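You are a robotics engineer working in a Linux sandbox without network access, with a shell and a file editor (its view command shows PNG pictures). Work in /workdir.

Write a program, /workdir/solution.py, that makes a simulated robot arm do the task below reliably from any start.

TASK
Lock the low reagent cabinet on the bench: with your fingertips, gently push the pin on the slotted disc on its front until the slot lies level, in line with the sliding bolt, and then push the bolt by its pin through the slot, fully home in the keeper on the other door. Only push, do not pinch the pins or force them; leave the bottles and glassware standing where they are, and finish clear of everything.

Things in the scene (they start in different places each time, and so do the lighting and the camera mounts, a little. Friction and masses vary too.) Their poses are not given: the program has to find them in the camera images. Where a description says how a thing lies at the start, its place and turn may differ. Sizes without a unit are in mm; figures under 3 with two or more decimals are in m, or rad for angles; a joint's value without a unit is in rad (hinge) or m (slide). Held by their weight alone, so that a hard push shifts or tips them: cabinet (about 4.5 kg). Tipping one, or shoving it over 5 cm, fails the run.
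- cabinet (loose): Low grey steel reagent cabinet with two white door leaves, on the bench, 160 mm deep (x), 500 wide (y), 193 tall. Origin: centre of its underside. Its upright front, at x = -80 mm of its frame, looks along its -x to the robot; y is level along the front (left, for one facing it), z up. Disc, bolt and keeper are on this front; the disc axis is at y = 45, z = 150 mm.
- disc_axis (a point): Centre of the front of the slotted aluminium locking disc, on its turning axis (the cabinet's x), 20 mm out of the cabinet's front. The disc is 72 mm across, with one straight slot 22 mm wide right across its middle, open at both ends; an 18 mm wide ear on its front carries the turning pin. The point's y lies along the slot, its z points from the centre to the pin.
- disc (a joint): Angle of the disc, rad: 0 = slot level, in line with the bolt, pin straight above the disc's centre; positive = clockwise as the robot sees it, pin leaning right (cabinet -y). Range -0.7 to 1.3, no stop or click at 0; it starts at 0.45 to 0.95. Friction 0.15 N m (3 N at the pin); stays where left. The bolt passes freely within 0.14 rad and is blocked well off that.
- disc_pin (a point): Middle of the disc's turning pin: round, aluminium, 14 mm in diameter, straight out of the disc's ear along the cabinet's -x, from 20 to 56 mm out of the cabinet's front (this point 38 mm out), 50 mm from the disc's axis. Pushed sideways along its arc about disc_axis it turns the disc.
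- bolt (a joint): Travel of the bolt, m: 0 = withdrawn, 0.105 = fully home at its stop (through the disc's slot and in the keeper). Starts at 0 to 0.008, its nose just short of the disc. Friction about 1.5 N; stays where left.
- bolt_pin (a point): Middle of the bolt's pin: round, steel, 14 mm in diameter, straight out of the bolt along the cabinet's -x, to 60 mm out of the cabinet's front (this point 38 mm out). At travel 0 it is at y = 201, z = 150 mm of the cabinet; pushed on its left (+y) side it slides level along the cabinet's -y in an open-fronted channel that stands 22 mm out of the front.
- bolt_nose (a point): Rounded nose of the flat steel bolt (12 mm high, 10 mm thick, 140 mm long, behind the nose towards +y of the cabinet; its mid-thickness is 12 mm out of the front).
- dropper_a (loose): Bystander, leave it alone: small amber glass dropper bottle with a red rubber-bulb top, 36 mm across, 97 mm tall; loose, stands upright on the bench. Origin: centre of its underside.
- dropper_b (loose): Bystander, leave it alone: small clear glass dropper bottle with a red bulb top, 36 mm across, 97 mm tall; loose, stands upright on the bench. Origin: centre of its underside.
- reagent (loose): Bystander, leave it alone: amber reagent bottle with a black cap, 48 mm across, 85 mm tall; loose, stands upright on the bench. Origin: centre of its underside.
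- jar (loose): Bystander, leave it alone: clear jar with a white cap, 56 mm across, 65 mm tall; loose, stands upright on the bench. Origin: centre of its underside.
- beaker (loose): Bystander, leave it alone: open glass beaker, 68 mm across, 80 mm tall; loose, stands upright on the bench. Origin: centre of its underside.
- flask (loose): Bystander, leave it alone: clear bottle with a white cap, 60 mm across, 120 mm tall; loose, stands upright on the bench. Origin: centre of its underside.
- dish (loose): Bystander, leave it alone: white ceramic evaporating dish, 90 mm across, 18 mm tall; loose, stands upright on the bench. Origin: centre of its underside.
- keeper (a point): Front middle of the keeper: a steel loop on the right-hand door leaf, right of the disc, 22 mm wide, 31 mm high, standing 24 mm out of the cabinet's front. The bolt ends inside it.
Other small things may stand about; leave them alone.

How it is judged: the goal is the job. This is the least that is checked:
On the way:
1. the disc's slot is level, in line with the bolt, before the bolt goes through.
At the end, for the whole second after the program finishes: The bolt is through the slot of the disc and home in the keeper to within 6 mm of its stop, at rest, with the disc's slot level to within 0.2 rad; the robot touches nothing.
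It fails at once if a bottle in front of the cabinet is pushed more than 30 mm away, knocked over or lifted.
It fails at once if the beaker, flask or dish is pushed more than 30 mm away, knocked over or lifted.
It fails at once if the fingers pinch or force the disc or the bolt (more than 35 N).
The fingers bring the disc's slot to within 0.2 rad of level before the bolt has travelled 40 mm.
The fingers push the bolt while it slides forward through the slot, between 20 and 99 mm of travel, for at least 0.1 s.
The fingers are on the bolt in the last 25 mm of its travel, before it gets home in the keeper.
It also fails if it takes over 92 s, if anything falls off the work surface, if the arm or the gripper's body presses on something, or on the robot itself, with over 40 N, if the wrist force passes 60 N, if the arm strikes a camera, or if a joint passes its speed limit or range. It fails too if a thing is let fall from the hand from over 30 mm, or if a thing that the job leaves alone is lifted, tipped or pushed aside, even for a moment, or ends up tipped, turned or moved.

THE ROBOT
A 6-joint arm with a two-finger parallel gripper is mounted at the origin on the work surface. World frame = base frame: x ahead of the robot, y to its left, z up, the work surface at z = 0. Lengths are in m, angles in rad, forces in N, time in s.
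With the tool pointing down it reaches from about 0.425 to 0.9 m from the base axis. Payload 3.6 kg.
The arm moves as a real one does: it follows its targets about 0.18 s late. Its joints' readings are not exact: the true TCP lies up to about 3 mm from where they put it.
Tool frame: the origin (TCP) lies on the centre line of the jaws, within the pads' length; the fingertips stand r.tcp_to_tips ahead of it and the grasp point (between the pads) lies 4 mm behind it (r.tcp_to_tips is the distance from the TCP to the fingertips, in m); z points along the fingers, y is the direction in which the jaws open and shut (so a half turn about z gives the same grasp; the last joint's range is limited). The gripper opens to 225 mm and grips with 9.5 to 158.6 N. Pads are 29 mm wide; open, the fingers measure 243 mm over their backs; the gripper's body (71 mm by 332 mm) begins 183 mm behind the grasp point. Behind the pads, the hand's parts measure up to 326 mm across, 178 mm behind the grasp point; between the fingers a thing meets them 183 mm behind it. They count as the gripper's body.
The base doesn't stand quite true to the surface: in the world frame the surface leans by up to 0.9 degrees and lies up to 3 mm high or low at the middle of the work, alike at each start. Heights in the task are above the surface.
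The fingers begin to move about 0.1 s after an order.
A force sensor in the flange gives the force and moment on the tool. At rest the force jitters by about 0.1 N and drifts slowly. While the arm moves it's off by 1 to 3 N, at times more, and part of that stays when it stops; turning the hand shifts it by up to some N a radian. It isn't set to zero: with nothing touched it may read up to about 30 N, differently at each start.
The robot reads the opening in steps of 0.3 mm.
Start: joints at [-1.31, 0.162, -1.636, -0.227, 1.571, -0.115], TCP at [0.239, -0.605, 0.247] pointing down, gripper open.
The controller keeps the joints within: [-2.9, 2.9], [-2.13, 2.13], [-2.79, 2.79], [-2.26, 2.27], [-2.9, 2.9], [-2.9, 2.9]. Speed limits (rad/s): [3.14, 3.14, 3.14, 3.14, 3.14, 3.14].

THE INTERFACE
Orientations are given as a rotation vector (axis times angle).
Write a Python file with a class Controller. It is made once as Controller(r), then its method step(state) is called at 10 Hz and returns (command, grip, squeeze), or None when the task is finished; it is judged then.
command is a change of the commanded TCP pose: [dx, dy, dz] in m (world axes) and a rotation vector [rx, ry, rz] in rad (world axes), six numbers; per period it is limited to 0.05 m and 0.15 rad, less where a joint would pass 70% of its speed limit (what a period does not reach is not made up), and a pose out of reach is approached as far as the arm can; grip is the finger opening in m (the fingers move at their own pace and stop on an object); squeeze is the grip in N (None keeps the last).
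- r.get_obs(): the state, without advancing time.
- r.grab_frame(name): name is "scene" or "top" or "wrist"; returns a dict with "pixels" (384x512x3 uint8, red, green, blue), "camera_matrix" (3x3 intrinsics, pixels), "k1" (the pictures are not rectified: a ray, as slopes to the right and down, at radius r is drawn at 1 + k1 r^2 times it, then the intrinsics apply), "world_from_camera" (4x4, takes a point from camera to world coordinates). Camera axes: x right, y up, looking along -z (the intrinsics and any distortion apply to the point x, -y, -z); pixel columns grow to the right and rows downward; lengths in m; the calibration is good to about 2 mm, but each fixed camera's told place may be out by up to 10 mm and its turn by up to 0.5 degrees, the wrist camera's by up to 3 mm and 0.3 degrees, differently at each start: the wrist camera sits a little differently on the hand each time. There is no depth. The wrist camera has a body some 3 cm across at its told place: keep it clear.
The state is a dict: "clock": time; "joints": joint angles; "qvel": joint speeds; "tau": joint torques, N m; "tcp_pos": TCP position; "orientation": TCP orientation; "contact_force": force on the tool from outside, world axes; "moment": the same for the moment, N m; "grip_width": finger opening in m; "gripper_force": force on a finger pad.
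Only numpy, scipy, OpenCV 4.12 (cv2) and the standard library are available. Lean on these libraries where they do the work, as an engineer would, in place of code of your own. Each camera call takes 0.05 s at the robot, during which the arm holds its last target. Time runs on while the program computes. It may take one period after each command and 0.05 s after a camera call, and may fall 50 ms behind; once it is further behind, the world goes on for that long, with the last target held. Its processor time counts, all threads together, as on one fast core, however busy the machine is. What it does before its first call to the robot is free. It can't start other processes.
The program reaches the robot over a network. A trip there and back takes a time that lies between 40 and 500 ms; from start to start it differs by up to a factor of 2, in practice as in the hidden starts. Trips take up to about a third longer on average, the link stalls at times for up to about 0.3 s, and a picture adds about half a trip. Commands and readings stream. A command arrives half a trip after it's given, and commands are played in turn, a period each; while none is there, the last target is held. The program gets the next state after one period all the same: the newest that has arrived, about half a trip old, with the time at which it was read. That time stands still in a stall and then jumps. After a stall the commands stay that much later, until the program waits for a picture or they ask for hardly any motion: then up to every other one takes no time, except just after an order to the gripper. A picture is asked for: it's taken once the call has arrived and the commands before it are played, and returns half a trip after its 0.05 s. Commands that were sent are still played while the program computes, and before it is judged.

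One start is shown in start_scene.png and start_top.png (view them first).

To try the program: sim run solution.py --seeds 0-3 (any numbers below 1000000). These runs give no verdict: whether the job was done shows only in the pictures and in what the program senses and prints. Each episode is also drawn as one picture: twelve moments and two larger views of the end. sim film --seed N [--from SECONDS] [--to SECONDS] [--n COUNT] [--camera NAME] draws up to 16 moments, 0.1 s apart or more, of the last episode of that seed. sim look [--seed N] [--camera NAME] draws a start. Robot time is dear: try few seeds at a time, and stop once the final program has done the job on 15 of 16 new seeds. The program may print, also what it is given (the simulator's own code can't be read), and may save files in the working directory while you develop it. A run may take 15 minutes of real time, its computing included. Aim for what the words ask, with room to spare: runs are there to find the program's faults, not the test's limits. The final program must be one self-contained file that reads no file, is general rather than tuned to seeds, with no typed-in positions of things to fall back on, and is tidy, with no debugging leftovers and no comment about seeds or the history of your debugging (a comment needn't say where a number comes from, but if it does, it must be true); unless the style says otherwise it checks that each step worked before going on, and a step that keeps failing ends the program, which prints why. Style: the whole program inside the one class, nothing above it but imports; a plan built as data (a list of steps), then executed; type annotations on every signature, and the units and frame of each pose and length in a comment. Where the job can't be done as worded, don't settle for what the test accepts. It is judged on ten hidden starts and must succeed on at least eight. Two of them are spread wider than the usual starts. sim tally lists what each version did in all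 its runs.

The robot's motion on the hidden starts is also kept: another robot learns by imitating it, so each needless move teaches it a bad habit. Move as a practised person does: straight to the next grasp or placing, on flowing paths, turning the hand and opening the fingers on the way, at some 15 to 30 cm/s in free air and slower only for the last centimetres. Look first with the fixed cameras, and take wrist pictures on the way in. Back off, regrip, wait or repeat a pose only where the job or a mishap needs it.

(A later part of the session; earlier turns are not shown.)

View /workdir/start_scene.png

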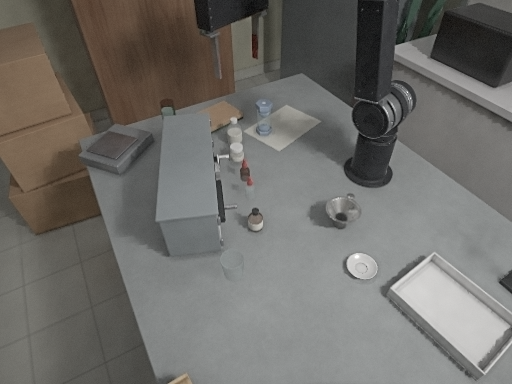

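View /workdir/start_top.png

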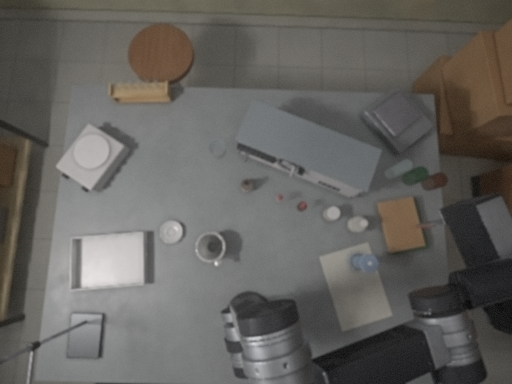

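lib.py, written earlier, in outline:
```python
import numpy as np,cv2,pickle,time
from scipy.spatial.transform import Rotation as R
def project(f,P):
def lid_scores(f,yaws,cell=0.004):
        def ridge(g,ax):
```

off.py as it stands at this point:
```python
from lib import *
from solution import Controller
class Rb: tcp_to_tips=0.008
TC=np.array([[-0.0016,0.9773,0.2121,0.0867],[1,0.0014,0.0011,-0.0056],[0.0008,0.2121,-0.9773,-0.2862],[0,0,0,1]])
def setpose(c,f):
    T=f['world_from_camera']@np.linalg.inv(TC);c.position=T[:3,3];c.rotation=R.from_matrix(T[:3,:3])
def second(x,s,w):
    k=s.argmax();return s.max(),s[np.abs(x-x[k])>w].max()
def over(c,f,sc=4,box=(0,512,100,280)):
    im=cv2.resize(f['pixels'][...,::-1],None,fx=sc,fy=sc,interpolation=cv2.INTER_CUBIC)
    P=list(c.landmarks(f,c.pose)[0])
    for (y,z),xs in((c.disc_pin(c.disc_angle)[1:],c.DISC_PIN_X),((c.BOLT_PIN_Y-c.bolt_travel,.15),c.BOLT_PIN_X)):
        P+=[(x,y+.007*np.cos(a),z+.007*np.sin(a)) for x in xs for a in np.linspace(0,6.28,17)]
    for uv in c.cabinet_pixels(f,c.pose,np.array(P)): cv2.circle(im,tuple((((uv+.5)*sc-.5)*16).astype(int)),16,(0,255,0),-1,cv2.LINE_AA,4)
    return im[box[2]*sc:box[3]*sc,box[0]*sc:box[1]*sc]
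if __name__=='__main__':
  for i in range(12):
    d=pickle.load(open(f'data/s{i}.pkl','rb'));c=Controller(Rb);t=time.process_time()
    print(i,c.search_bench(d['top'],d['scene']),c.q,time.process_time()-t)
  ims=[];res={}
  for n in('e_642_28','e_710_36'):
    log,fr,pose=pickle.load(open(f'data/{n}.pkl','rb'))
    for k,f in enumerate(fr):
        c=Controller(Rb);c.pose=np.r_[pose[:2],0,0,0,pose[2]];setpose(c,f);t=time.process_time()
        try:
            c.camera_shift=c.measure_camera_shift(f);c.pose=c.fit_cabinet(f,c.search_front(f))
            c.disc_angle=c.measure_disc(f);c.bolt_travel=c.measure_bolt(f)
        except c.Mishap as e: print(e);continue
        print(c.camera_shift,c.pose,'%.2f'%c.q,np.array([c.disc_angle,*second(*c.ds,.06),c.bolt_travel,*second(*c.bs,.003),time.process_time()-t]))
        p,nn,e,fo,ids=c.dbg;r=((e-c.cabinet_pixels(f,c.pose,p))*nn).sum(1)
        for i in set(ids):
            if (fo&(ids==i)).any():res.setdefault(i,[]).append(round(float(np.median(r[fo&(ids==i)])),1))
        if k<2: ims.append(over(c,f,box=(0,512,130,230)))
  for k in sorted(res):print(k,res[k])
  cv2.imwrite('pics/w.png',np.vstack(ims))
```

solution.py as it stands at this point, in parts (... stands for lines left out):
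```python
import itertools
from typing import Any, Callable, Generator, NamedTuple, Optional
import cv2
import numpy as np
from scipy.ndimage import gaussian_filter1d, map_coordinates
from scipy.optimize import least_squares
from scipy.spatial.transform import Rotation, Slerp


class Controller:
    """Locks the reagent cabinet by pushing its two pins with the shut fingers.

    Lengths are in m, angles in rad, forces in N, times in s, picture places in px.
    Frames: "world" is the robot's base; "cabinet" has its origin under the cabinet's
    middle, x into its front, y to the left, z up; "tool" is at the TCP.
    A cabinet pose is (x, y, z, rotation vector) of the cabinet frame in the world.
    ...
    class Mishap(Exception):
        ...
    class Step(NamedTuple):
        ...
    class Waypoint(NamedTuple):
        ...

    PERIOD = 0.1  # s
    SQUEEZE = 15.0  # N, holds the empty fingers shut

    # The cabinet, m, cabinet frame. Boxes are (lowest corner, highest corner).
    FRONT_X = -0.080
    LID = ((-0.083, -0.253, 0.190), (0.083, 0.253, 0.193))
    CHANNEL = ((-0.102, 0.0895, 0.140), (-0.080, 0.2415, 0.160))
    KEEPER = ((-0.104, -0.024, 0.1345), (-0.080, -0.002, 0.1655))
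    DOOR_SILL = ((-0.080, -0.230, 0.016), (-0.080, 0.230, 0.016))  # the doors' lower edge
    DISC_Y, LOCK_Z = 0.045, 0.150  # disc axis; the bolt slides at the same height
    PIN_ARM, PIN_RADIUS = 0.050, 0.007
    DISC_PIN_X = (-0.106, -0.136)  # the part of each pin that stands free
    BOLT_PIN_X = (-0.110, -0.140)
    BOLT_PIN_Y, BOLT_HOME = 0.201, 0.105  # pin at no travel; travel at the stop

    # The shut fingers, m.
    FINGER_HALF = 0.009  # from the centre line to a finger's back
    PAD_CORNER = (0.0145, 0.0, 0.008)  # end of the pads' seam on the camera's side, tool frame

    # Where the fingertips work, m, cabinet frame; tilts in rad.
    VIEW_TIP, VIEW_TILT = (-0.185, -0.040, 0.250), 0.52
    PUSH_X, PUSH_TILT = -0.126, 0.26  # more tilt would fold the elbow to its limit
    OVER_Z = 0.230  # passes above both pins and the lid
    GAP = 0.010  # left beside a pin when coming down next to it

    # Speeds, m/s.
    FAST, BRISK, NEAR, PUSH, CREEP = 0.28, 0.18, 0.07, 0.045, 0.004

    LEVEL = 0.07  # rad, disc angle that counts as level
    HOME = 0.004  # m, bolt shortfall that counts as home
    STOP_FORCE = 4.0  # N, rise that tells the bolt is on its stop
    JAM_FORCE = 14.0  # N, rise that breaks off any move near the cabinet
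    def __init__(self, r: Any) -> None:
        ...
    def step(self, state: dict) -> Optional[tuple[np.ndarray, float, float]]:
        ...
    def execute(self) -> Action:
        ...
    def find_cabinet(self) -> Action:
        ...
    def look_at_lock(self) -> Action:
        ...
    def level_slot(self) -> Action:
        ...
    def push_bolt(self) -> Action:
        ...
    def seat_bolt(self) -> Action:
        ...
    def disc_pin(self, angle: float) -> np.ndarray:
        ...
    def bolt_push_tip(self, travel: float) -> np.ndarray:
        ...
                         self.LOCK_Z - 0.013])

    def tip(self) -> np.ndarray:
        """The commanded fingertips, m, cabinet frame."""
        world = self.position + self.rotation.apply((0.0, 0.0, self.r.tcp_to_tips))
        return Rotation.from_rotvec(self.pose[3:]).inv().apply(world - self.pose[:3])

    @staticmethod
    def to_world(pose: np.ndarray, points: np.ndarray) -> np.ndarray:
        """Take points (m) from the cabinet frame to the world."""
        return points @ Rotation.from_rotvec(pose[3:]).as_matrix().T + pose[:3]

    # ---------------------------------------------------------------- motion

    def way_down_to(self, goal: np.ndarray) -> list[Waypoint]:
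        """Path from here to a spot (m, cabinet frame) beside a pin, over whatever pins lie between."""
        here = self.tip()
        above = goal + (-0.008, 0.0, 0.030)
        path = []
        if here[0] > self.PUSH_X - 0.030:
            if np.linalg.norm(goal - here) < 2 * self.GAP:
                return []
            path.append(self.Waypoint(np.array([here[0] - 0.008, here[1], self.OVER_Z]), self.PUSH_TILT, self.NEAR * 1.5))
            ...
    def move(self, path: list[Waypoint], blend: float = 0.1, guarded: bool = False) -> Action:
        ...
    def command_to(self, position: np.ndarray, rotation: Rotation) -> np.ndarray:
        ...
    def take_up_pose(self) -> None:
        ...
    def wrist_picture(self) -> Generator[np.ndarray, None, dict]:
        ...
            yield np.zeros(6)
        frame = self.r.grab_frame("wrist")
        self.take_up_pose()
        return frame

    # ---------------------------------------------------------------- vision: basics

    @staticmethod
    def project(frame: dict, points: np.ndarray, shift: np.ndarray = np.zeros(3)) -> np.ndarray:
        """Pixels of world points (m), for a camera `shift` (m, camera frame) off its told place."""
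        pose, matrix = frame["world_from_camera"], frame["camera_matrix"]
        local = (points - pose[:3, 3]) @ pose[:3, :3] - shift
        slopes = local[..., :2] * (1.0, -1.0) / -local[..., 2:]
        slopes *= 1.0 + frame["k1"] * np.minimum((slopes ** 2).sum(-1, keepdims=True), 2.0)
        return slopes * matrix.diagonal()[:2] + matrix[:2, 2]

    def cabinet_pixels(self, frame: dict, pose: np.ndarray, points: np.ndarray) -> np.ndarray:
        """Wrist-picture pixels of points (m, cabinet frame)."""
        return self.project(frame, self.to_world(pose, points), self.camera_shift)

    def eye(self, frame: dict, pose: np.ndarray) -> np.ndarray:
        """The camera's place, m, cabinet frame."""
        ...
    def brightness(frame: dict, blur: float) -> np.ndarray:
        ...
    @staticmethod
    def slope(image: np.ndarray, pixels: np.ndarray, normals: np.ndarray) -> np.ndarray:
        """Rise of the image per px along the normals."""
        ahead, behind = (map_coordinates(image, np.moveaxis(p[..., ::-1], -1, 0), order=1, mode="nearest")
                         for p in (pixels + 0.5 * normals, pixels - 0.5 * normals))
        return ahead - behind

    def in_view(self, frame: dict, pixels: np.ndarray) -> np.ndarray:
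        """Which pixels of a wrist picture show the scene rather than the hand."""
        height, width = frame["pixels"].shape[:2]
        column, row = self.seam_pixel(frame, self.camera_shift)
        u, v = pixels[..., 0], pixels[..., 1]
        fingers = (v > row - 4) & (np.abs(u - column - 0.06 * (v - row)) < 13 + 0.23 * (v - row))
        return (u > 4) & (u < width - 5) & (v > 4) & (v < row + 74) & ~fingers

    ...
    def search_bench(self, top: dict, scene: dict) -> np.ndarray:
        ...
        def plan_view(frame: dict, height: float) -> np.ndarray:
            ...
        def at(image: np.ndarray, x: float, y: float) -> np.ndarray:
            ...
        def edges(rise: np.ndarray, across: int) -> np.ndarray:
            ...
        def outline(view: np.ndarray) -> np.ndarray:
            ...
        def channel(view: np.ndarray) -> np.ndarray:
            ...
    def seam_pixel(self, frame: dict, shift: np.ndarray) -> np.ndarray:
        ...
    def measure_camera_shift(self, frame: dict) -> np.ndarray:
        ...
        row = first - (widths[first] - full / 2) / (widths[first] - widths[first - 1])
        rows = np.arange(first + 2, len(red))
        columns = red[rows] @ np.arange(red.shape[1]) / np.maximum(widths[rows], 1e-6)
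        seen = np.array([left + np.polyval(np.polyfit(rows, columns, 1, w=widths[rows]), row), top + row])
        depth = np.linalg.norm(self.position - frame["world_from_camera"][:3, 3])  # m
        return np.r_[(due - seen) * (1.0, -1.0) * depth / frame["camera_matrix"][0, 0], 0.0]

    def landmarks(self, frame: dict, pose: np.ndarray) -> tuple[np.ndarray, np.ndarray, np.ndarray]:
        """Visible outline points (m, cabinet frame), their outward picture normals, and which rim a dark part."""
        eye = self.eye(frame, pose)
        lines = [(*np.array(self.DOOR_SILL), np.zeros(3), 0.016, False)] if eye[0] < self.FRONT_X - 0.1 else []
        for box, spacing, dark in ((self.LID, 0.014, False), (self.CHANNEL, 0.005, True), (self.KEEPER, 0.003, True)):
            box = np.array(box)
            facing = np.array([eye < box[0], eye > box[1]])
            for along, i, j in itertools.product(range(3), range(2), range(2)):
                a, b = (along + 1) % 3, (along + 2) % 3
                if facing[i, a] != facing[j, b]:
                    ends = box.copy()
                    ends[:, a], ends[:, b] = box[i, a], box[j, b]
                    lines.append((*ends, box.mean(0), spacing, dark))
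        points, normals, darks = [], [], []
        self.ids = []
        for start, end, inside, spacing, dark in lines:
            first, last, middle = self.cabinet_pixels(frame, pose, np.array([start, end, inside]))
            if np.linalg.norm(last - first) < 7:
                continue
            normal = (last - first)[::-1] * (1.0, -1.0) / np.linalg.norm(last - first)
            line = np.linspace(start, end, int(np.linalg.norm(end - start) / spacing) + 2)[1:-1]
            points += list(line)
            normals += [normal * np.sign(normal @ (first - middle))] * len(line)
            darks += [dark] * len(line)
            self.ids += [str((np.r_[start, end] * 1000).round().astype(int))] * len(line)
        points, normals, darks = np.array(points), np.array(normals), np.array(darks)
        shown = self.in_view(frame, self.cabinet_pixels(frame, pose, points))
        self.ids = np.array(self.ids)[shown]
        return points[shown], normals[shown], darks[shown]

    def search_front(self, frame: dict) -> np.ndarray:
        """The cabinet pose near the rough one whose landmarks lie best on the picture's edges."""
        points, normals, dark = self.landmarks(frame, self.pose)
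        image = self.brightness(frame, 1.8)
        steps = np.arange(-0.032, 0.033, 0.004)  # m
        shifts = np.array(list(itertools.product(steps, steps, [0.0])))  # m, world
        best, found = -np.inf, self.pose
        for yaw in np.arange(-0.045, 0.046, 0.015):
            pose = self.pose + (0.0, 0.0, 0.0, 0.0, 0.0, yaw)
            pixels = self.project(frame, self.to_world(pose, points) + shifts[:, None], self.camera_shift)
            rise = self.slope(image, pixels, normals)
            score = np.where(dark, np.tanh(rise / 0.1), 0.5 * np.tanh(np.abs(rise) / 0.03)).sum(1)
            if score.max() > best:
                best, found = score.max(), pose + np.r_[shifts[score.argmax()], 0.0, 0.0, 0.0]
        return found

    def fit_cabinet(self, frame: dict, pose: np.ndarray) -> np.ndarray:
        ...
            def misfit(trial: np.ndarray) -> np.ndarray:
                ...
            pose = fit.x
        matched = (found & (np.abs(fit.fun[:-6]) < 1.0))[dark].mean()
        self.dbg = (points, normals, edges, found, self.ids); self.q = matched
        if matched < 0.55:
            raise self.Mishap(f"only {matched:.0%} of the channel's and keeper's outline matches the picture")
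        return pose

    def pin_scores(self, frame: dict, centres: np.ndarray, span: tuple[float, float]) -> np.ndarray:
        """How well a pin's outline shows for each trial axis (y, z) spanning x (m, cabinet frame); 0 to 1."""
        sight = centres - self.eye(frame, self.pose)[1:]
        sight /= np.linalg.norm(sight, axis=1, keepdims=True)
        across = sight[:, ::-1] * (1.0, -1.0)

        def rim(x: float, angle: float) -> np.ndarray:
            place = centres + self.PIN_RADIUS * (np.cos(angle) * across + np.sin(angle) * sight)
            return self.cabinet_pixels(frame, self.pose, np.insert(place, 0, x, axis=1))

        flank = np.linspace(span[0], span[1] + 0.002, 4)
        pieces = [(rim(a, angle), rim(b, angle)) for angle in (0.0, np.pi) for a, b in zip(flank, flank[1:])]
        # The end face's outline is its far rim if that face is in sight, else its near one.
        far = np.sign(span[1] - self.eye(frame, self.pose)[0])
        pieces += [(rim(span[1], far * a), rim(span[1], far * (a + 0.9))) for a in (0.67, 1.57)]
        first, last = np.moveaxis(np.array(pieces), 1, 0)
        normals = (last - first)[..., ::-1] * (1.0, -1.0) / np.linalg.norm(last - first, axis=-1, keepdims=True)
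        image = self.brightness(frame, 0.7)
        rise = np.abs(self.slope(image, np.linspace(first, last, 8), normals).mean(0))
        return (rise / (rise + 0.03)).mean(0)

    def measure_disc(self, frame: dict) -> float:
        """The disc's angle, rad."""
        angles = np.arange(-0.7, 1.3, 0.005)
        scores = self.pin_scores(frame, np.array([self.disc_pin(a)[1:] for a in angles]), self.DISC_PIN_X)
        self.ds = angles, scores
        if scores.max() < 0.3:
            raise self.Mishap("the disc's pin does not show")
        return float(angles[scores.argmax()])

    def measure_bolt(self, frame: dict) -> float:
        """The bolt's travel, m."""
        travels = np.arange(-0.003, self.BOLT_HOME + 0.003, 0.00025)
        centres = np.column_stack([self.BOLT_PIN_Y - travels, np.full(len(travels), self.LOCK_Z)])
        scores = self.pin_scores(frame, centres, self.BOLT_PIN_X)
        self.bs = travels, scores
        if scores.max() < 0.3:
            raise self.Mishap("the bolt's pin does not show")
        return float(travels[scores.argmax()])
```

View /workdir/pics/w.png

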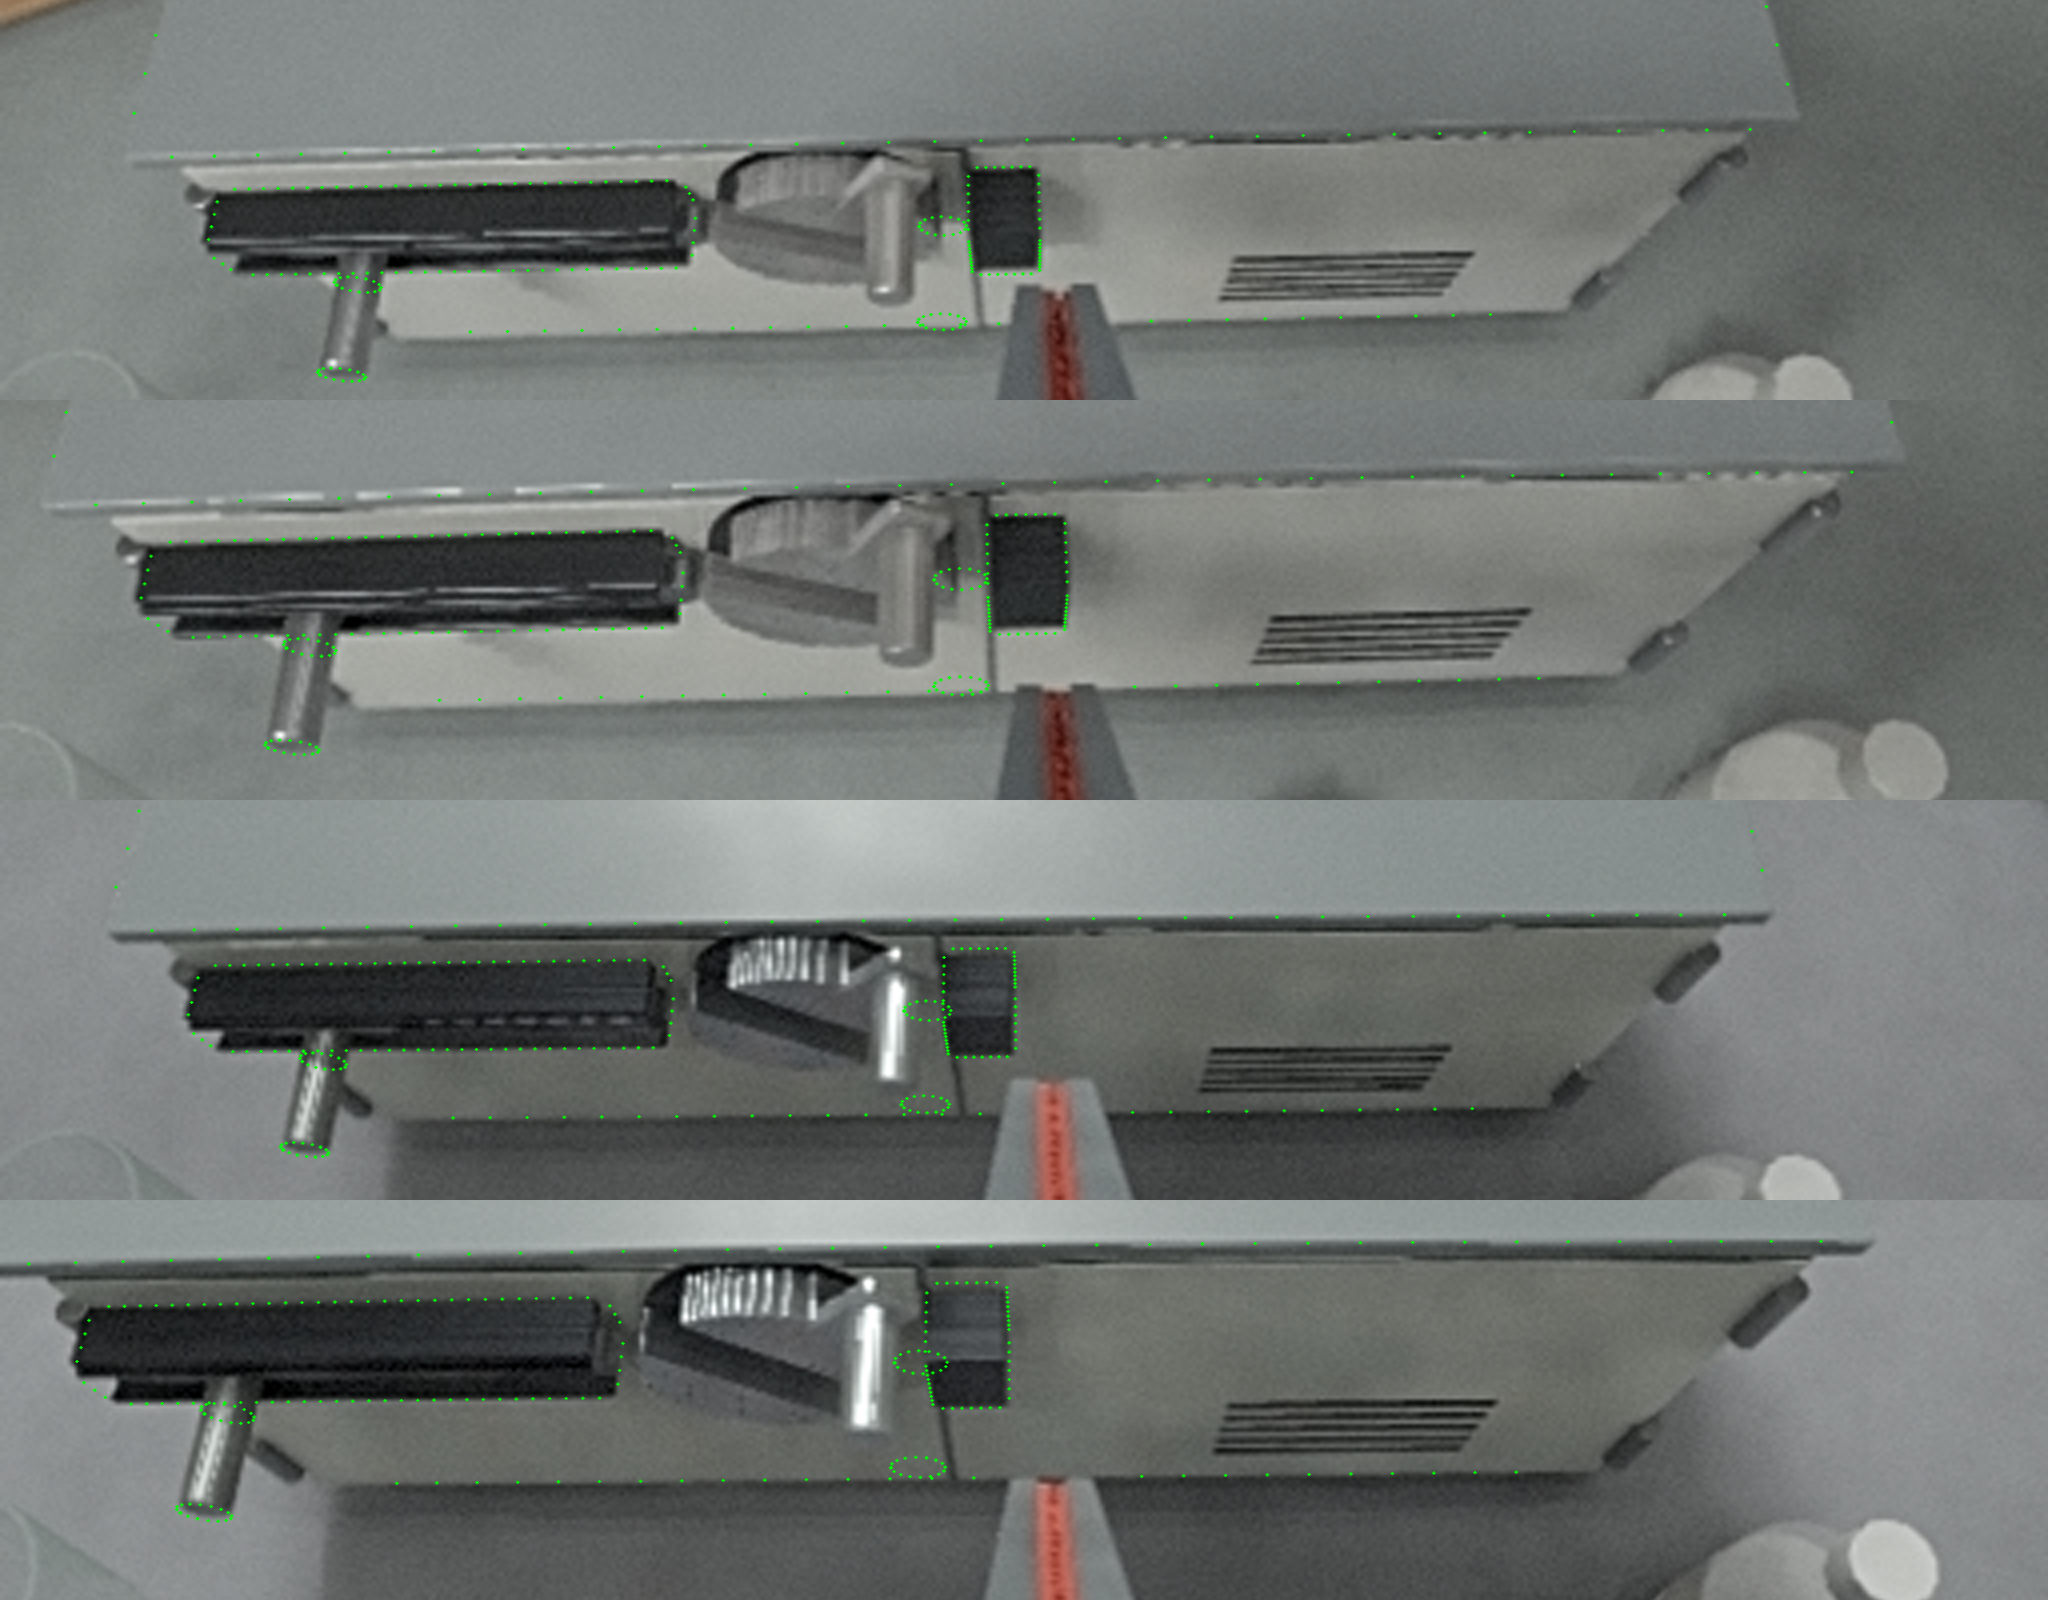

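```bash
cd /workdir; python - <<'E'
s=open('solution.py').read()
a=s.index("    def landmarks(");b=s.index("    def search_front(")
s=s[:a]+'''    def landmarks(self, frame: dict, pose: np.ndarray) -> tuple[np.ndarray, np.ndarray, np.ndarray]:
        """Visible outline points (m, cabinet frame), their outward picture normals, and which rim a dark part."""
        lid, channel, keeper = np.array(self.LID), np.array(self.CHANNEL), np.array(self.KEEPER)
        # An edge of a box runs along one axis (None) at the low (0) or high (1) side of the other two.
        edges = [(lid, sides, 0.014) for sides in ((1, None, 1), (None, 0, 1), (None, 1, 1))]
        edges += [(channel, sides, 0.006) for sides in ((1, None, 1), (0, None, 0))]
        edges += [(channel, sides, 0.002) for sides in ((None, 0, 1), (None, 1, 1))]
        eye = self.eye(frame, pose)
        facing = np.array([eye < keeper[0], eye > keeper[1]])
        for sides in itertools.product((0, 1, None), repeat=3):
            faces = [facing[side, axis] for axis, side in enumerate(sides) if side is not None]
            if sorted(faces) == [False, True]:
                edges.append((keeper, sides, 0.003))
        edges.append((np.array(self.DOORS), (0, None, 0), 0.016))
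        points, normals, darks = [], [], []
        self.ids = []
        for box, sides, spacing in edges:
            start, end = (np.array([box[k if side is None else side, axis] for axis, side in enumerate(sides)])
                          for k in (0, 1))
            first, last, middle = self.cabinet_pixels(frame, pose, np.array([start, end, box.mean(0)]))
            if np.linalg.norm(last - first) < 7:
                continue
            normal = (last - first)[::-1] * (1.0, -1.0) / np.linalg.norm(last - first)
            line = np.linspace(start, end, int(np.linalg.norm(end - start) / spacing) + 2)[1:-1]
            points += list(line)
            normals += [normal * np.sign(normal @ (first - middle))] * len(line)
            darks += [box is channel or box is keeper] * len(line)
            self.ids += [('L' if box is lid else 'C' if box is channel else 'K' if box is keeper else 'D') + ''.join('-' if q is None else str(q) for q in sides)] * len(line)
        points, normals, darks = np.array(points), np.array(normals), np.array(darks)
        shown = self.in_view(frame, self.cabinet_pixels(frame, pose, points))
        self.ids = np.array(self.ids)[shown]
        return points[shown], normals[shown], darks[shown]

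'''+s[b:]
s=s.replace("DOOR_SILL = ((-0.080, -0.230, 0.016), (-0.080, 0.230, 0.016))  # the doors' lower edge","DOORS = ((-0.080, -0.240, 0.014), (-0.078, 0.240, 0.180))")
s=s.replace("(-0.102, 0.0895, 0.140), (-0.080, 0.2415, 0.160)","(-0.102, 0.090, 0.140), (-0.080, 0.243, 0.160)")
a=s.index("    def pin_scores(");b=s.index("    def measure_bolt(")
s=s[:a]+'''    def edge_strength(self, image: np.ndarray, first: np.ndarray, last: np.ndarray) -> np.ndarray:
        """How clearly the image has an edge along each short line from `first` to `last` (px); 0 to 1."""
        normals = (last - first)[..., ::-1] * (1.0, -1.0) / np.linalg.norm(last - first, axis=-1, keepdims=True)
        rise = np.abs(self.slope(image, np.linspace(first, last, 8), normals).mean(0))
        return rise / (rise + 0.025)

    def pin_scores(self, frame: dict, centres: np.ndarray, span: tuple[float, float]) -> np.ndarray:
        """How much each trial axis (y, z), spanning x (m, cabinet frame), looks like a pin; 0 to 1.

        A pin shows two flanks and an end, and looks the same all along its length.
        """
        eye = self.eye(frame, self.pose)
        sight = (centres - eye[1:]) / np.linalg.norm(centres - eye[1:], axis=1, keepdims=True)
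        across = sight[:, ::-1] * (1.0, -1.0)
        image = self.brightness(frame, 0.7)

        def rim(x: float, angle: float) -> np.ndarray:
            place = centres + self.PIN_RADIUS * (np.cos(angle) * across + np.sin(angle) * sight)
            return self.cabinet_pixels(frame, self.pose, np.insert(place, 0, x, axis=1))

        def shade(xs: np.ndarray, angles: np.ndarray) -> np.ndarray:
            return self.sample(image, np.array([[rim(x, angle) for angle in angles] for x in xs]))

        stations = np.linspace(span[0], span[1] + 0.002, 4)
        flanks = []
        for angle in (0.0, np.pi):
            pixels = np.array([rim(x, angle) for x in stations])
            flanks.append(self.edge_strength(image, pixels[:-1], pixels[1:]).mean(0))
        angles = np.linspace(0.7, np.pi - 0.7, 5)
        body = shade(np.linspace(span[0], span[1] + 0.003, 8), -angles)
        beyond = shade(span[1] - np.array([0.002, 0.003]), np.sign(span[1] - eye[0]) * angles).mean(0)
        end = np.abs(body[-2:].mean(0) - beyond).mean(0)
        unevenness = np.abs(body - np.median(body, 0)).mean((0, 1))
        self.parts = np.array([*flanks, end, unevenness])
        return np.sqrt(flanks[0] * flanks[1]) * end / (end + unevenness + 0.02)

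    def measure_disc(self, frame: dict) -> float:
        """The disc's angle, rad."""
        angles = np.arange(-0.7, 1.3, 0.005)
        scores = self.pin_scores(frame, np.array([self.disc_pin(a)[1:] for a in angles]), self.DISC_PIN_X)
        self.ds = angles, scores; self.dparts = self.parts
        if scores.max() < 0.15:
            raise self.Mishap("the disc's pin does not show")
        return float(angles[scores.argmax()])

'''+s[b:]
a=s.index("    @staticmethod\n    def slope(");b=s.index("    def in_view(")
s=s[:a]+'''    @staticmethod
    def sample(image: np.ndarray, pixels: np.ndarray) -> np.ndarray:
        """The image's values at these (column, row) places."""
        return map_coordinates(image, np.moveaxis(pixels[..., ::-1], -1, 0), order=1, mode="nearest")

    def slope(self, image: np.ndarray, pixels: np.ndarray, normals: np.ndarray) -> np.ndarray:
        """Rise of the image per px along the normals."""
        return self.sample(image, pixels + 0.5 * normals) - self.sample(image, pixels - 0.5 * normals)

'''+s[b:]
s=s.replace("scores.max() < 0.3","scores.max() < 0.15").replace("DISC_PIN_X = (-0.106","DISC_PIN_X = (-0.109")
open('solution.py','w').write(s)
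E
sed -i 's/for i in range(12):/for i in range(0):/' off.py; python off.py
cat > pad.py <<'E'
from lib import *
ims=[]
for i in range(12):
    d=pickle.load(open(f'data/s{i}.pkl','rb'));ims.append(d['wrist']['pixels'])
    p=d['wrist']['pixels'].astype(float);red=cv2.GaussianBlur((p[...,0]-p[...,1:].mean(2))/(p.sum(2)/3+20),(0,0),.6)>0.5
    o=[]
    for x0,x1 in((120,160),(370,410)):
        v,u=np.nonzero(red[192:230,x0:x1]);o.append((v.min()+192,u[v<=v.min()+1].mean()+x0))
    print(o)
f=d['wrist'];Q=R.from_rotvec(d['st']['orientation'])
for y in(-.1125,.1125):print(project(f,d['st']['tcp_pos']+Q.apply([.0145,y,.008])))
E
python pad.py
```

```text
[0.0001 0.0064 0.    ] [ 0.6372  0.0278 -0.     -0.0013  0.0097 -0.3025] 0.79 [0.55   0.6469 0.5313 0.0068 0.5503 0.3438 0.1785]
[0.0002 0.0054 0.    ] [ 0.6367  0.0284 -0.0006 -0.0024  0.0105 -0.3024] 0.76 [0.56   0.5459 0.5425 0.0073 0.609  0.3023 0.1751]
[0.0001 0.006  0.    ] [ 0.6378  0.0268  0.0001 -0.0036  0.0043 -0.3045] 0.80 [0.785  0.4202 0.3171 0.0068 0.5791 0.3397 0.1582]
[0.0001 0.0059 0.    ] [ 0.6395  0.0261  0.0013 -0.0033  0.0082 -0.3019] 0.76 [0.57   0.8484 0.7473 0.0065 0.7383 0.4836 0.1673]
[0.0001 0.0063 0.    ] [ 0.6418  0.0262 -0.0006  0.0025  0.0107 -0.299 ] 0.72 [0.555  0.7256 0.6467 0.006  0.646  0.2946 0.1944]
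[0.001  0.0039 0.    ] [ 0.7081  0.0402 -0.0012 -0.0004  0.01    0.0584] 0.89 [1.025  0.6418 0.5769 0.002  0.6378 0.4233 0.1985]
[0.0011 0.0034 0.    ] [ 0.7075  0.0401 -0.0004 -0.0043  0.0095  0.0582] 0.89 [0.765  0.6261 0.4502 0.0023 0.699  0.4965 0.1871]
[0.001  0.0046 0.    ] [ 0.7081  0.0391  0.0001 -0.0046  0.0145  0.0584] 0.78 [1.025  0.6153 0.591  0.0025 0.6787 0.498  0.1652]
[0.001  0.0048 0.    ] [ 0.7107  0.0352  0.0036 -0.0257  0.0006  0.0458] 0.60 [0.74   0.588  0.5498 0.1048 0.7335 0.6515 0.1453]
[0.0009 0.0043 0.    ] [ 0.7143  0.0367 -0.0014 -0.0141 -0.005   0.0561] 0.67 [0.875  0.7453 0.7252 0.014  0.1856 0.1835 0.1459]
C-01 [-0.7, -0.1, -0.3, -0.0, 0.1, -0.2, -0.2, -0.0, -0.3]
C-11 [0.2, 0.2, -0.0, 0.7, 0.9, 0.2, 0.2, 0.3, 0.0, -0.1]
C0-0 [-0.9, -0.8, -0.7, 0.3, -0.4, -0.2, -0.1, -0.2, -0.1, -0.1]
C1-1 [-0.3, -0.4, -0.2, 0.2, -0.4, -0.2, -0.2, -0.8, 0.1, -0.9]
D0-0 [-0.0, 0.1, -0.0, 0.0, 0.3, -0.0, -0.0, -0.1, 0.1, 0.3]
K-00 [-0.9, -0.2]
K-01 [0.0, 0.4, 0.1, -0.4, -0.2, 0.0, 0.1]
K-10 [-0.6, -0.6, -0.2]
K-11 [0.2, 0.0, 0.9, 1.5, 1.5]
K0-0 [-0.8, -0.5, -1.0, -0.1, -0.1, -0.3, -0.1, 0.0, -0.1, -0.3]
K00- [0.0, 0.3, 0.1, 0.0, -0.1, -0.0, -0.9]
K01- [-0.2, 0.2, -0.1, -0.4, -0.1]
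K1-1 [-1.2, -1.6, -0.8, -1.5, -0.5, -0.7, -1.1, -1.3, -1.4, -1.1]
K10- [0.3, 0.2]
K11- [0.3, -0.3, -0.2]
L-01 [0.1, 0.2, 0.2, 1.6, -0.3, 0.3]
L-11 [-0.2, -0.3, -0.0, -0.1, -0.1, -0.4, -0.8, -0.5, 0.4, 0.0]
L1-1 [-0.1, 0.0, 0.0, -0.1, 0.2, -0.1, 0.0, 0.1, -0.1, 0.3]
[(np.int64(204), np.float64(135.0)), (np.int64(202), np.float64(392.0))]
Traceback (most recent call last):
  File "/workdir/pad.py", line 8, in <module>
    v,u=np.nonzero(red[192:230,x0:x1]);o.append((v.min()+192,u[v<=v.min()+1].mean()+x0))
                                                 ~~~~~^^
ValueError: zero-size array to reduction operation minimum which has no identity
```

```bash
cd /workdir; cat > pad.py <<'E'
from lib import *
ims=[]
for i in range(12):
    d=pickle.load(open(f'data/s{i}.pkl','rb'));f=d['wrist'];Q=R.from_rotvec(d['st']['orientation'])
    im=cv2.resize(f['pixels'][190:290,380:470,::-1],None,fx=5,fy=5,interpolation=cv2.INTER_CUBIC)
    for x in(-.0145,.0145):
      for y in (.1125,.1215):
        uv=project(f,d['st']['tcp_pos']+Q.apply([x,y,.008]));cv2.circle(im,tuple(((uv-[380,190]+.5)*5).astype(int)),3,(0,255,0),-1)
    ims.append(im)
cv2.imwrite('pics/w.png',np.vstack([np.hstack(ims[i:i+4]) for i in (0,4,8)]))
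E
python pad.py
cat > ik.py <<'E'
from lib import *
def ik(p,Q):
    M=Q.as_matrix();W=p-0.3798*M[:,2];rho=np.hypot(*W[:2])
    q1=np.arctan2(W[1],W[0])-np.arcsin(0.0748/rho);r=np.sqrt(rho**2-.0748**2)
    M1=R.from_euler('z',-q1).as_matrix()@M@np.array([[0,0,1],[0,-1,0],[1,0,0]])
    phi,a,q6=R.from_matrix(M1).as_euler('YZX')
    x=r-.2409*np.sin(phi);z=W[2]-.28-.2409*np.cos(phi)
    c=(x*x+z*z-.4294**2-.3445**2)/(2*.4294*.3445);e=np.arccos(c)
    q2=np.arctan2(x,z)-np.arctan2(.3445*np.sin(e),.4294+.3445*c)
    return np.array([q1,q2,-e,phi-q2-e,a+np.pi/2,q6])
if __name__=='__main__':
  import itertools
  print(ik(np.array([0.2385,-0.6044,0.2461]),R.from_rotvec([-2.5969,1.767,.001])))
  for t in (0.15,0.2,0.26,0.32):
   for X in (0.55,0.58,0.62,0.78):
    o=[]
    for Y,a in itertools.product((-.25,-.12,-.05,0,.1,.25),(-.55,-.25,0,.25,.55)):
      C=R.from_euler('z',a)
      for tip in((-.17,0,.235),(-.126,-.02,.155),(-.126,.23,.137),(-.126,.11,.137),(-.17,.14,.23)):
        o.append(ik(C.apply(tip)+[X,Y,0],C*R.from_euler('xy',[np.pi,-t])))
    print(t,X,np.min(o,0),np.max(o,0))
E
python ik.py
```

View /workdir/pics/w.png

```text
[-1.3103  0.1619 -1.6363 -0.2266  1.5708 -0.1154]
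0.15 0.55 [-0.9481 -0.8087 -2.6521 -0.8736  1.427  -1.4973] [ 0.7936  0.4777 -1.5757 -0.0691  1.7204  1.2802]
0.15 0.58 [-0.9018 -0.7059 -2.6311 -0.8834  1.4284 -1.4505] [ 0.7591  0.5225 -1.5037 -0.1624  1.7197  1.2498]
0.15 0.62 [-0.8455 -0.5734 -2.5883 -0.8908  1.4302 -1.3935] [ 0.7165  0.5854 -1.3989 -0.2595  1.7185  1.2123]
0.15 0.78 [-0.669  -0.1187 -2.2835 -0.8727  1.4374 -1.2154] [ 0.5792  0.9004 -0.8183 -0.2142  1.7115  1.093 ]
0.2 0.55 [-0.985  -0.8625 -2.7002 -0.9796  1.3776 -1.5343] [ 0.8163  0.477  -1.5965 -0.0672  1.7707  1.3061]
0.2 0.58 [-0.9372 -0.755  -2.6812 -0.9925  1.3793 -1.4855] [ 0.7804  0.5207 -1.5273 -0.1665  1.7701  1.2744]
0.2 0.62 [-0.8787 -0.6161 -2.6407 -1.0016  1.3817 -1.4258] [ 0.736   0.582  -1.4264 -0.2763  1.7688  1.2352]
0.2 0.78 [-0.6948 -0.1433 -2.3424 -0.9831  1.3914 -1.2386] [ 0.593   0.8844 -0.8741 -0.2665  1.7601  1.1079]
0.26 0.55 [-1.0325 -0.9404 -2.7574 -1.1202  1.3176 -1.5829] [ 0.8444  0.4785 -1.6197 -0.0524  1.8308  1.3372]
0.26 0.58 [-0.9796 -0.815  -2.7443 -1.1354  1.3196 -1.5282] [ 0.8067  0.521  -1.5537 -0.1618  1.8306  1.3037]
0.26 0.62 [-0.9187 -0.6673 -2.7072 -1.1454  1.3226 -1.4651] [ 0.7601  0.5804 -1.4572 -0.2892  1.8294  1.2623]
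0.26 0.78 [-0.726  -0.1691 -2.4124 -1.123   1.3349 -1.2664] [ 0.6135  0.8696 -0.9346 -0.3272  1.8193  1.1277]
0.32 0.55 [-1.0935 -1.0232 -2.8264 -1.28    1.2569 -1.6473] [ 0.8735  0.4825 -1.641  -0.0222  1.8906  1.3681]
0.32 0.58 [-1.0221 -0.8764 -2.8061 -1.2965  1.2592 -1.5721] [ 0.8339  0.5239 -1.578  -0.1463  1.8908  1.3329]
0.32 0.62 [-0.9586 -0.7189 -2.7775 -1.3043  1.2626 -1.5052] [ 0.785   0.5816 -1.4858 -0.2933  1.8902  1.2892]
0.32 0.78 [-0.7575 -0.1902 -2.4812 -1.2728  1.2775 -1.2941] [ 0.6343  0.8594 -0.9889 -0.3859  1.8794  1.1465]
```

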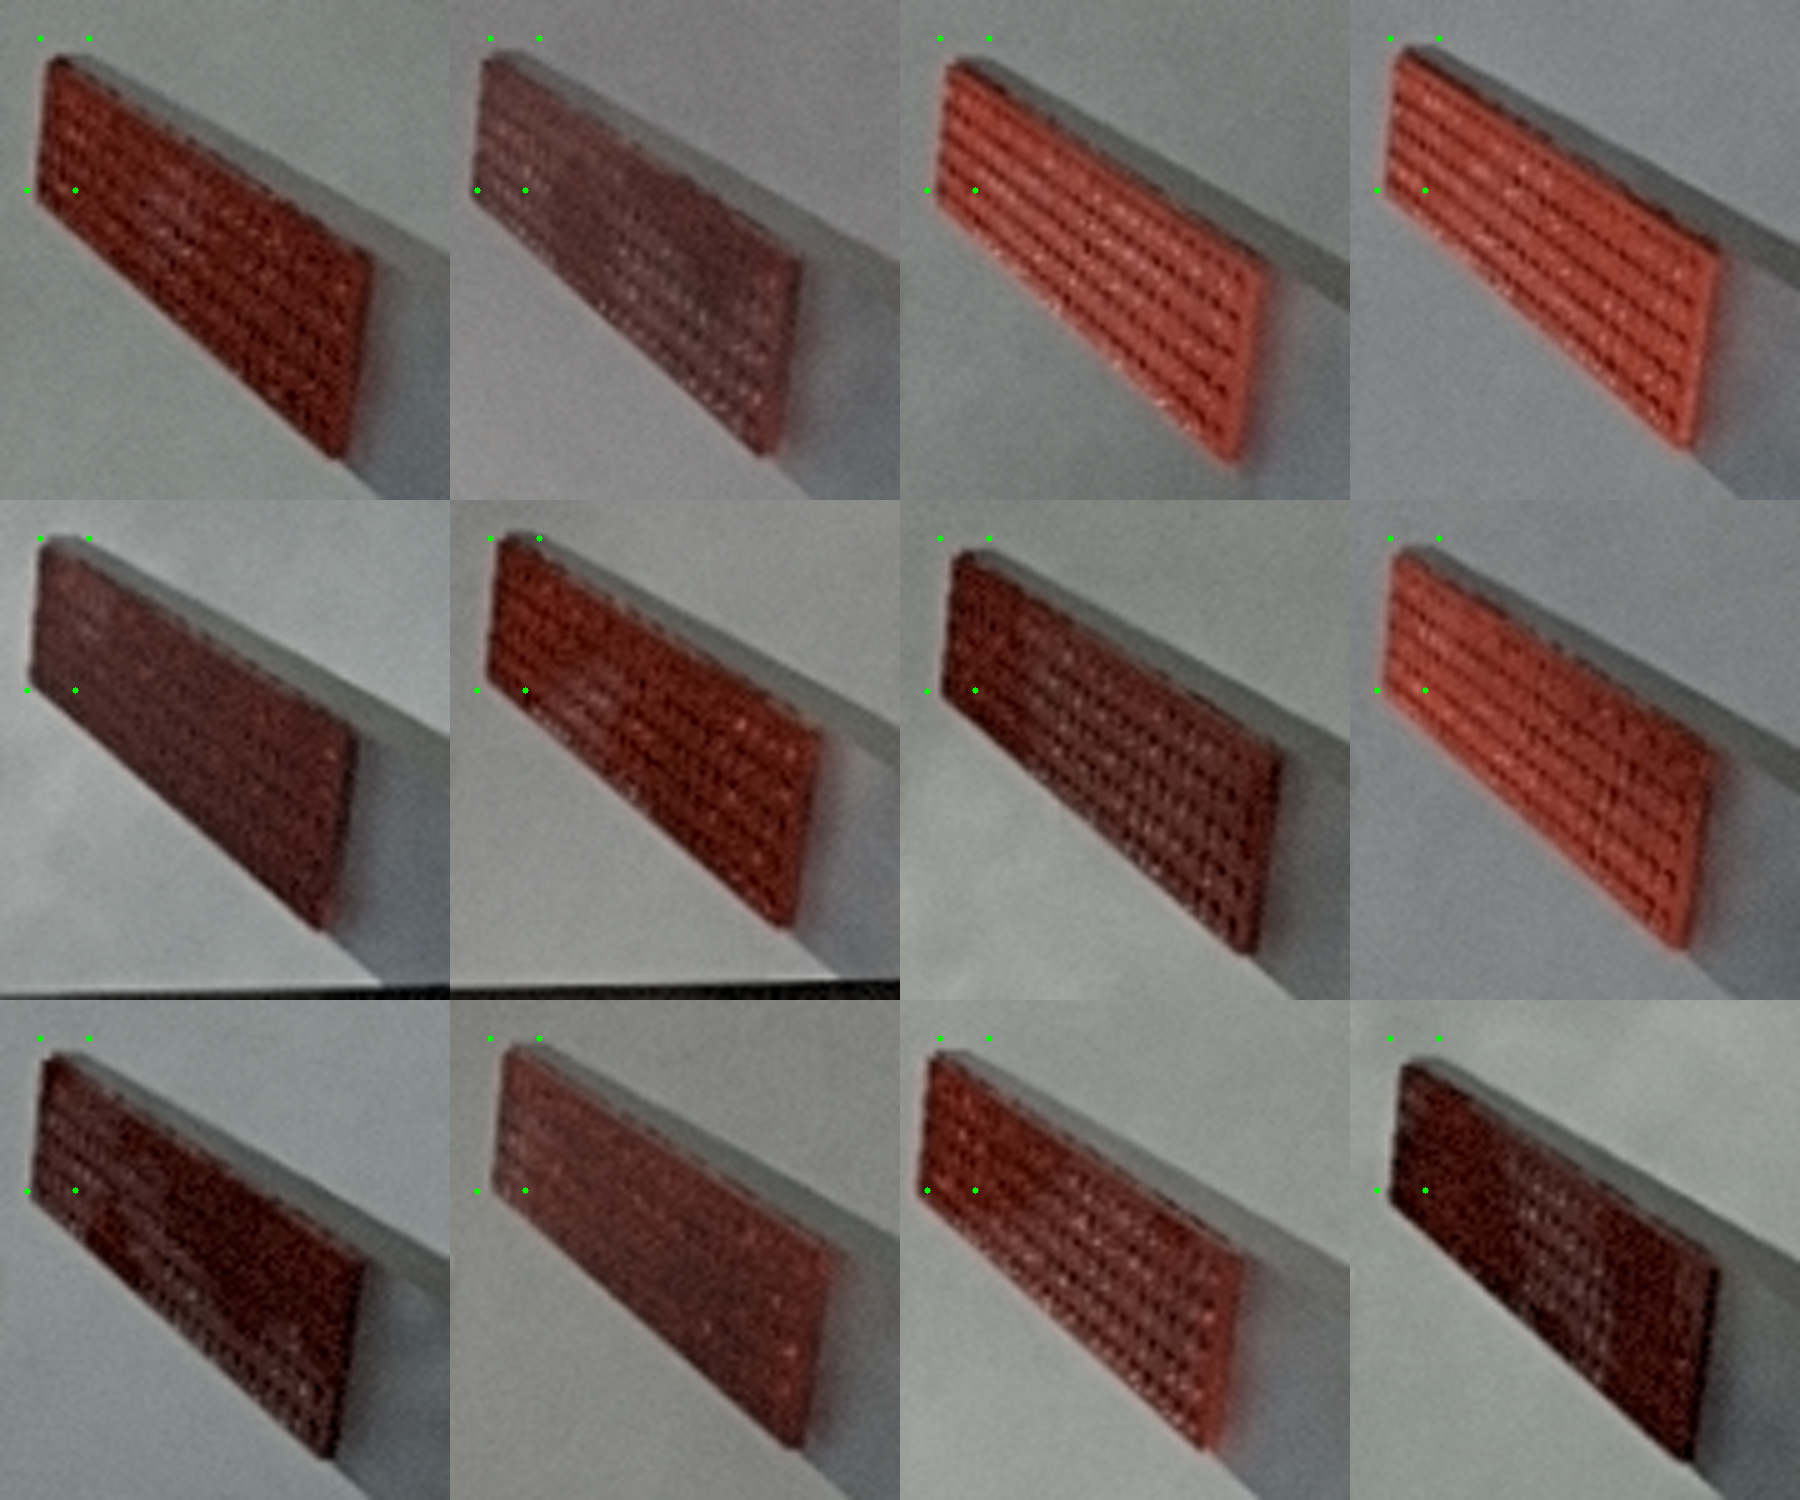

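```bash
cd /workdir; sed -i 's/PAD_CORNER = (0.0145/PAD_CORNER = (0.0107/; s/VIEW_TIP, VIEW_TILT = .*/VIEW_TIP, VIEW_TILT = (-0.175, -0.020, 0.240), 0.25/; s/PUSH_X, PUSH_TILT = -0.126, 0.26/PUSH_X, PUSH_TILT = -0.126, 0.25/' solution.py
cat > mk.sh <<'E'
(sed 's/^class Controller:/class Base:/' solution.py; cat <<'P'

import pickle
class Spy:
    def __init__(s,r,c): s.r=r;s.c=c;s.tcp_to_tips=r.tcp_to_tips
    def get_obs(s): return s.r.get_obs()
    def grab_frame(s,n):
        f=s.r.grab_frame(n);s.c.fr.append(dict(f=f,name=n,pose=s.c.pose.copy(),t=s.c.state['clock'],i=len(s.c.log)));return f
class Controller(Base):
    def __init__(s,r):
        s.log=[];s.fr=[];super().__init__(Spy(r,s))
    def measure_disc(s,f,*a):
        v=super().measure_disc(f,*a);print('t %.1f disc %.3f'%(s.state['clock'],v),s.pose.round(4),s.camera_shift.round(4));return v
    def measure_bolt(s,f,*a):
        v=super().measure_bolt(f,*a);print('  bolt %.4f'%v);return v
    def step(s,st):
        o=super().step(st);s.log.append((st,s.position.copy(),s.tip(),s.pose.copy()))
        if o is None:
            p=s.fr[2]['pose'] if len(s.fr)>2 else s.pose
            n='r_%d_%d'%(p[0]*1000,p[1]*1000);print(n)
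            pickle.dump((s.log,s.fr),open('/workdir/data/%s.pkl'%n,'wb'))
        return o
P
) > dev.py
E
sh mk.sh; sim run dev.py --seeds 0,3,7
```

```text
seed 0: ran (21.39 s, 0.27 s of it while the program computed)
  peaks (forces smoothed over 0.04 s; joint_speed as a share of its limit): {'wrist_N': 8.03, 'joint_speed': 0.25}
  printed:
    t 5.8 disc 0.550 [ 6.365e-01  2.920e-02  2.000e-04  1.600e-03 -9.400e-03 -3.094e-01] [-0.0001  0.0032  0.    ]
      bolt 0.0070
    t 9.3 disc 0.185 [ 6.365e-01  2.920e-02  2.000e-04  1.600e-03 -9.400e-03 -3.094e-01] [-0.0001  0.0032  0.    ]
    level the slot, try 1 of 4: the disc stands at 0.19 rad
    t 11.4 disc -0.010 [ 6.365e-01  2.920e-02  2.000e-04  1.600e-03 -9.400e-03 -3.094e-01] [-0.0001  0.0032  0.    ]
    t 19.9 disc 0.030 [ 0.6403  0.0262 -0.0015 -0.0127 -0.0064 -0.2983] [-0.0001  0.0032  0.    ]
      bolt 0.1063
    Locked: disc at 0.030 rad, bolt at 106.3 mm.
    r_642_27
seed 3: ran (18.48 s, 0.3 s of it while the program computed)
  peaks (forces smoothed over 0.04 s; joint_speed as a share of its limit): {'wrist_N': 12.24, 'joint_speed': 0.22}
  printed:
    t 5.2 disc 0.565 [ 6.769e-01  4.130e-02 -6.000e-04  2.200e-03  2.540e-02 -2.577e-01] [ 0.0004 -0.0002  0.    ]
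      bolt 0.0083
    t 8.5 disc -0.005 [ 6.769e-01  4.130e-02 -6.000e-04  2.200e-03  2.540e-02 -2.577e-01] [ 0.0004 -0.0002  0.    ]
    t 17.1 disc -0.015 [ 0.6776  0.0397 -0.004  -0.0062  0.0342 -0.2473] [ 0.0004 -0.0002  0.    ]
      bolt 0.1050
    Locked: disc at -0.015 rad, bolt at 105.0 mm.
    r_686_32
seed 7: ran (18.03 s, 0.21 s of it while the program computed)
  peaks (forces smoothed over 0.04 s; joint_speed as a share of its limit): {'wrist_N': 10.97, 'joint_speed': 0.19}
  printed:
    t 5.5 disc 0.800 [ 0.7039  0.0405 -0.0011 -0.01    0.0214  0.0633] [ 0.001 -0.     0.   ]
      bolt 0.0023
    t 9.2 disc 0.030 [ 0.7039  0.0405 -0.0011 -0.01    0.0214  0.0633] [ 0.001 -0.     0.   ]
    t 16.6 disc 0.170 [ 0.7057  0.0437 -0.006  -0.0075  0.0306  0.0556] [ 0.001 -0.     0.   ]
      bolt 0.1050
    Locked: disc at 0.170 rad, bolt at 105.0 mm.
    r_707_35
seed 0 drawn, picture: /workdir/pics/film_17_0.png
seed 3 drawn, picture: /workdir/pics/film_17_3.png
seed 7 drawn, picture: /workdir/pics/film_17_7.png
3 run
```

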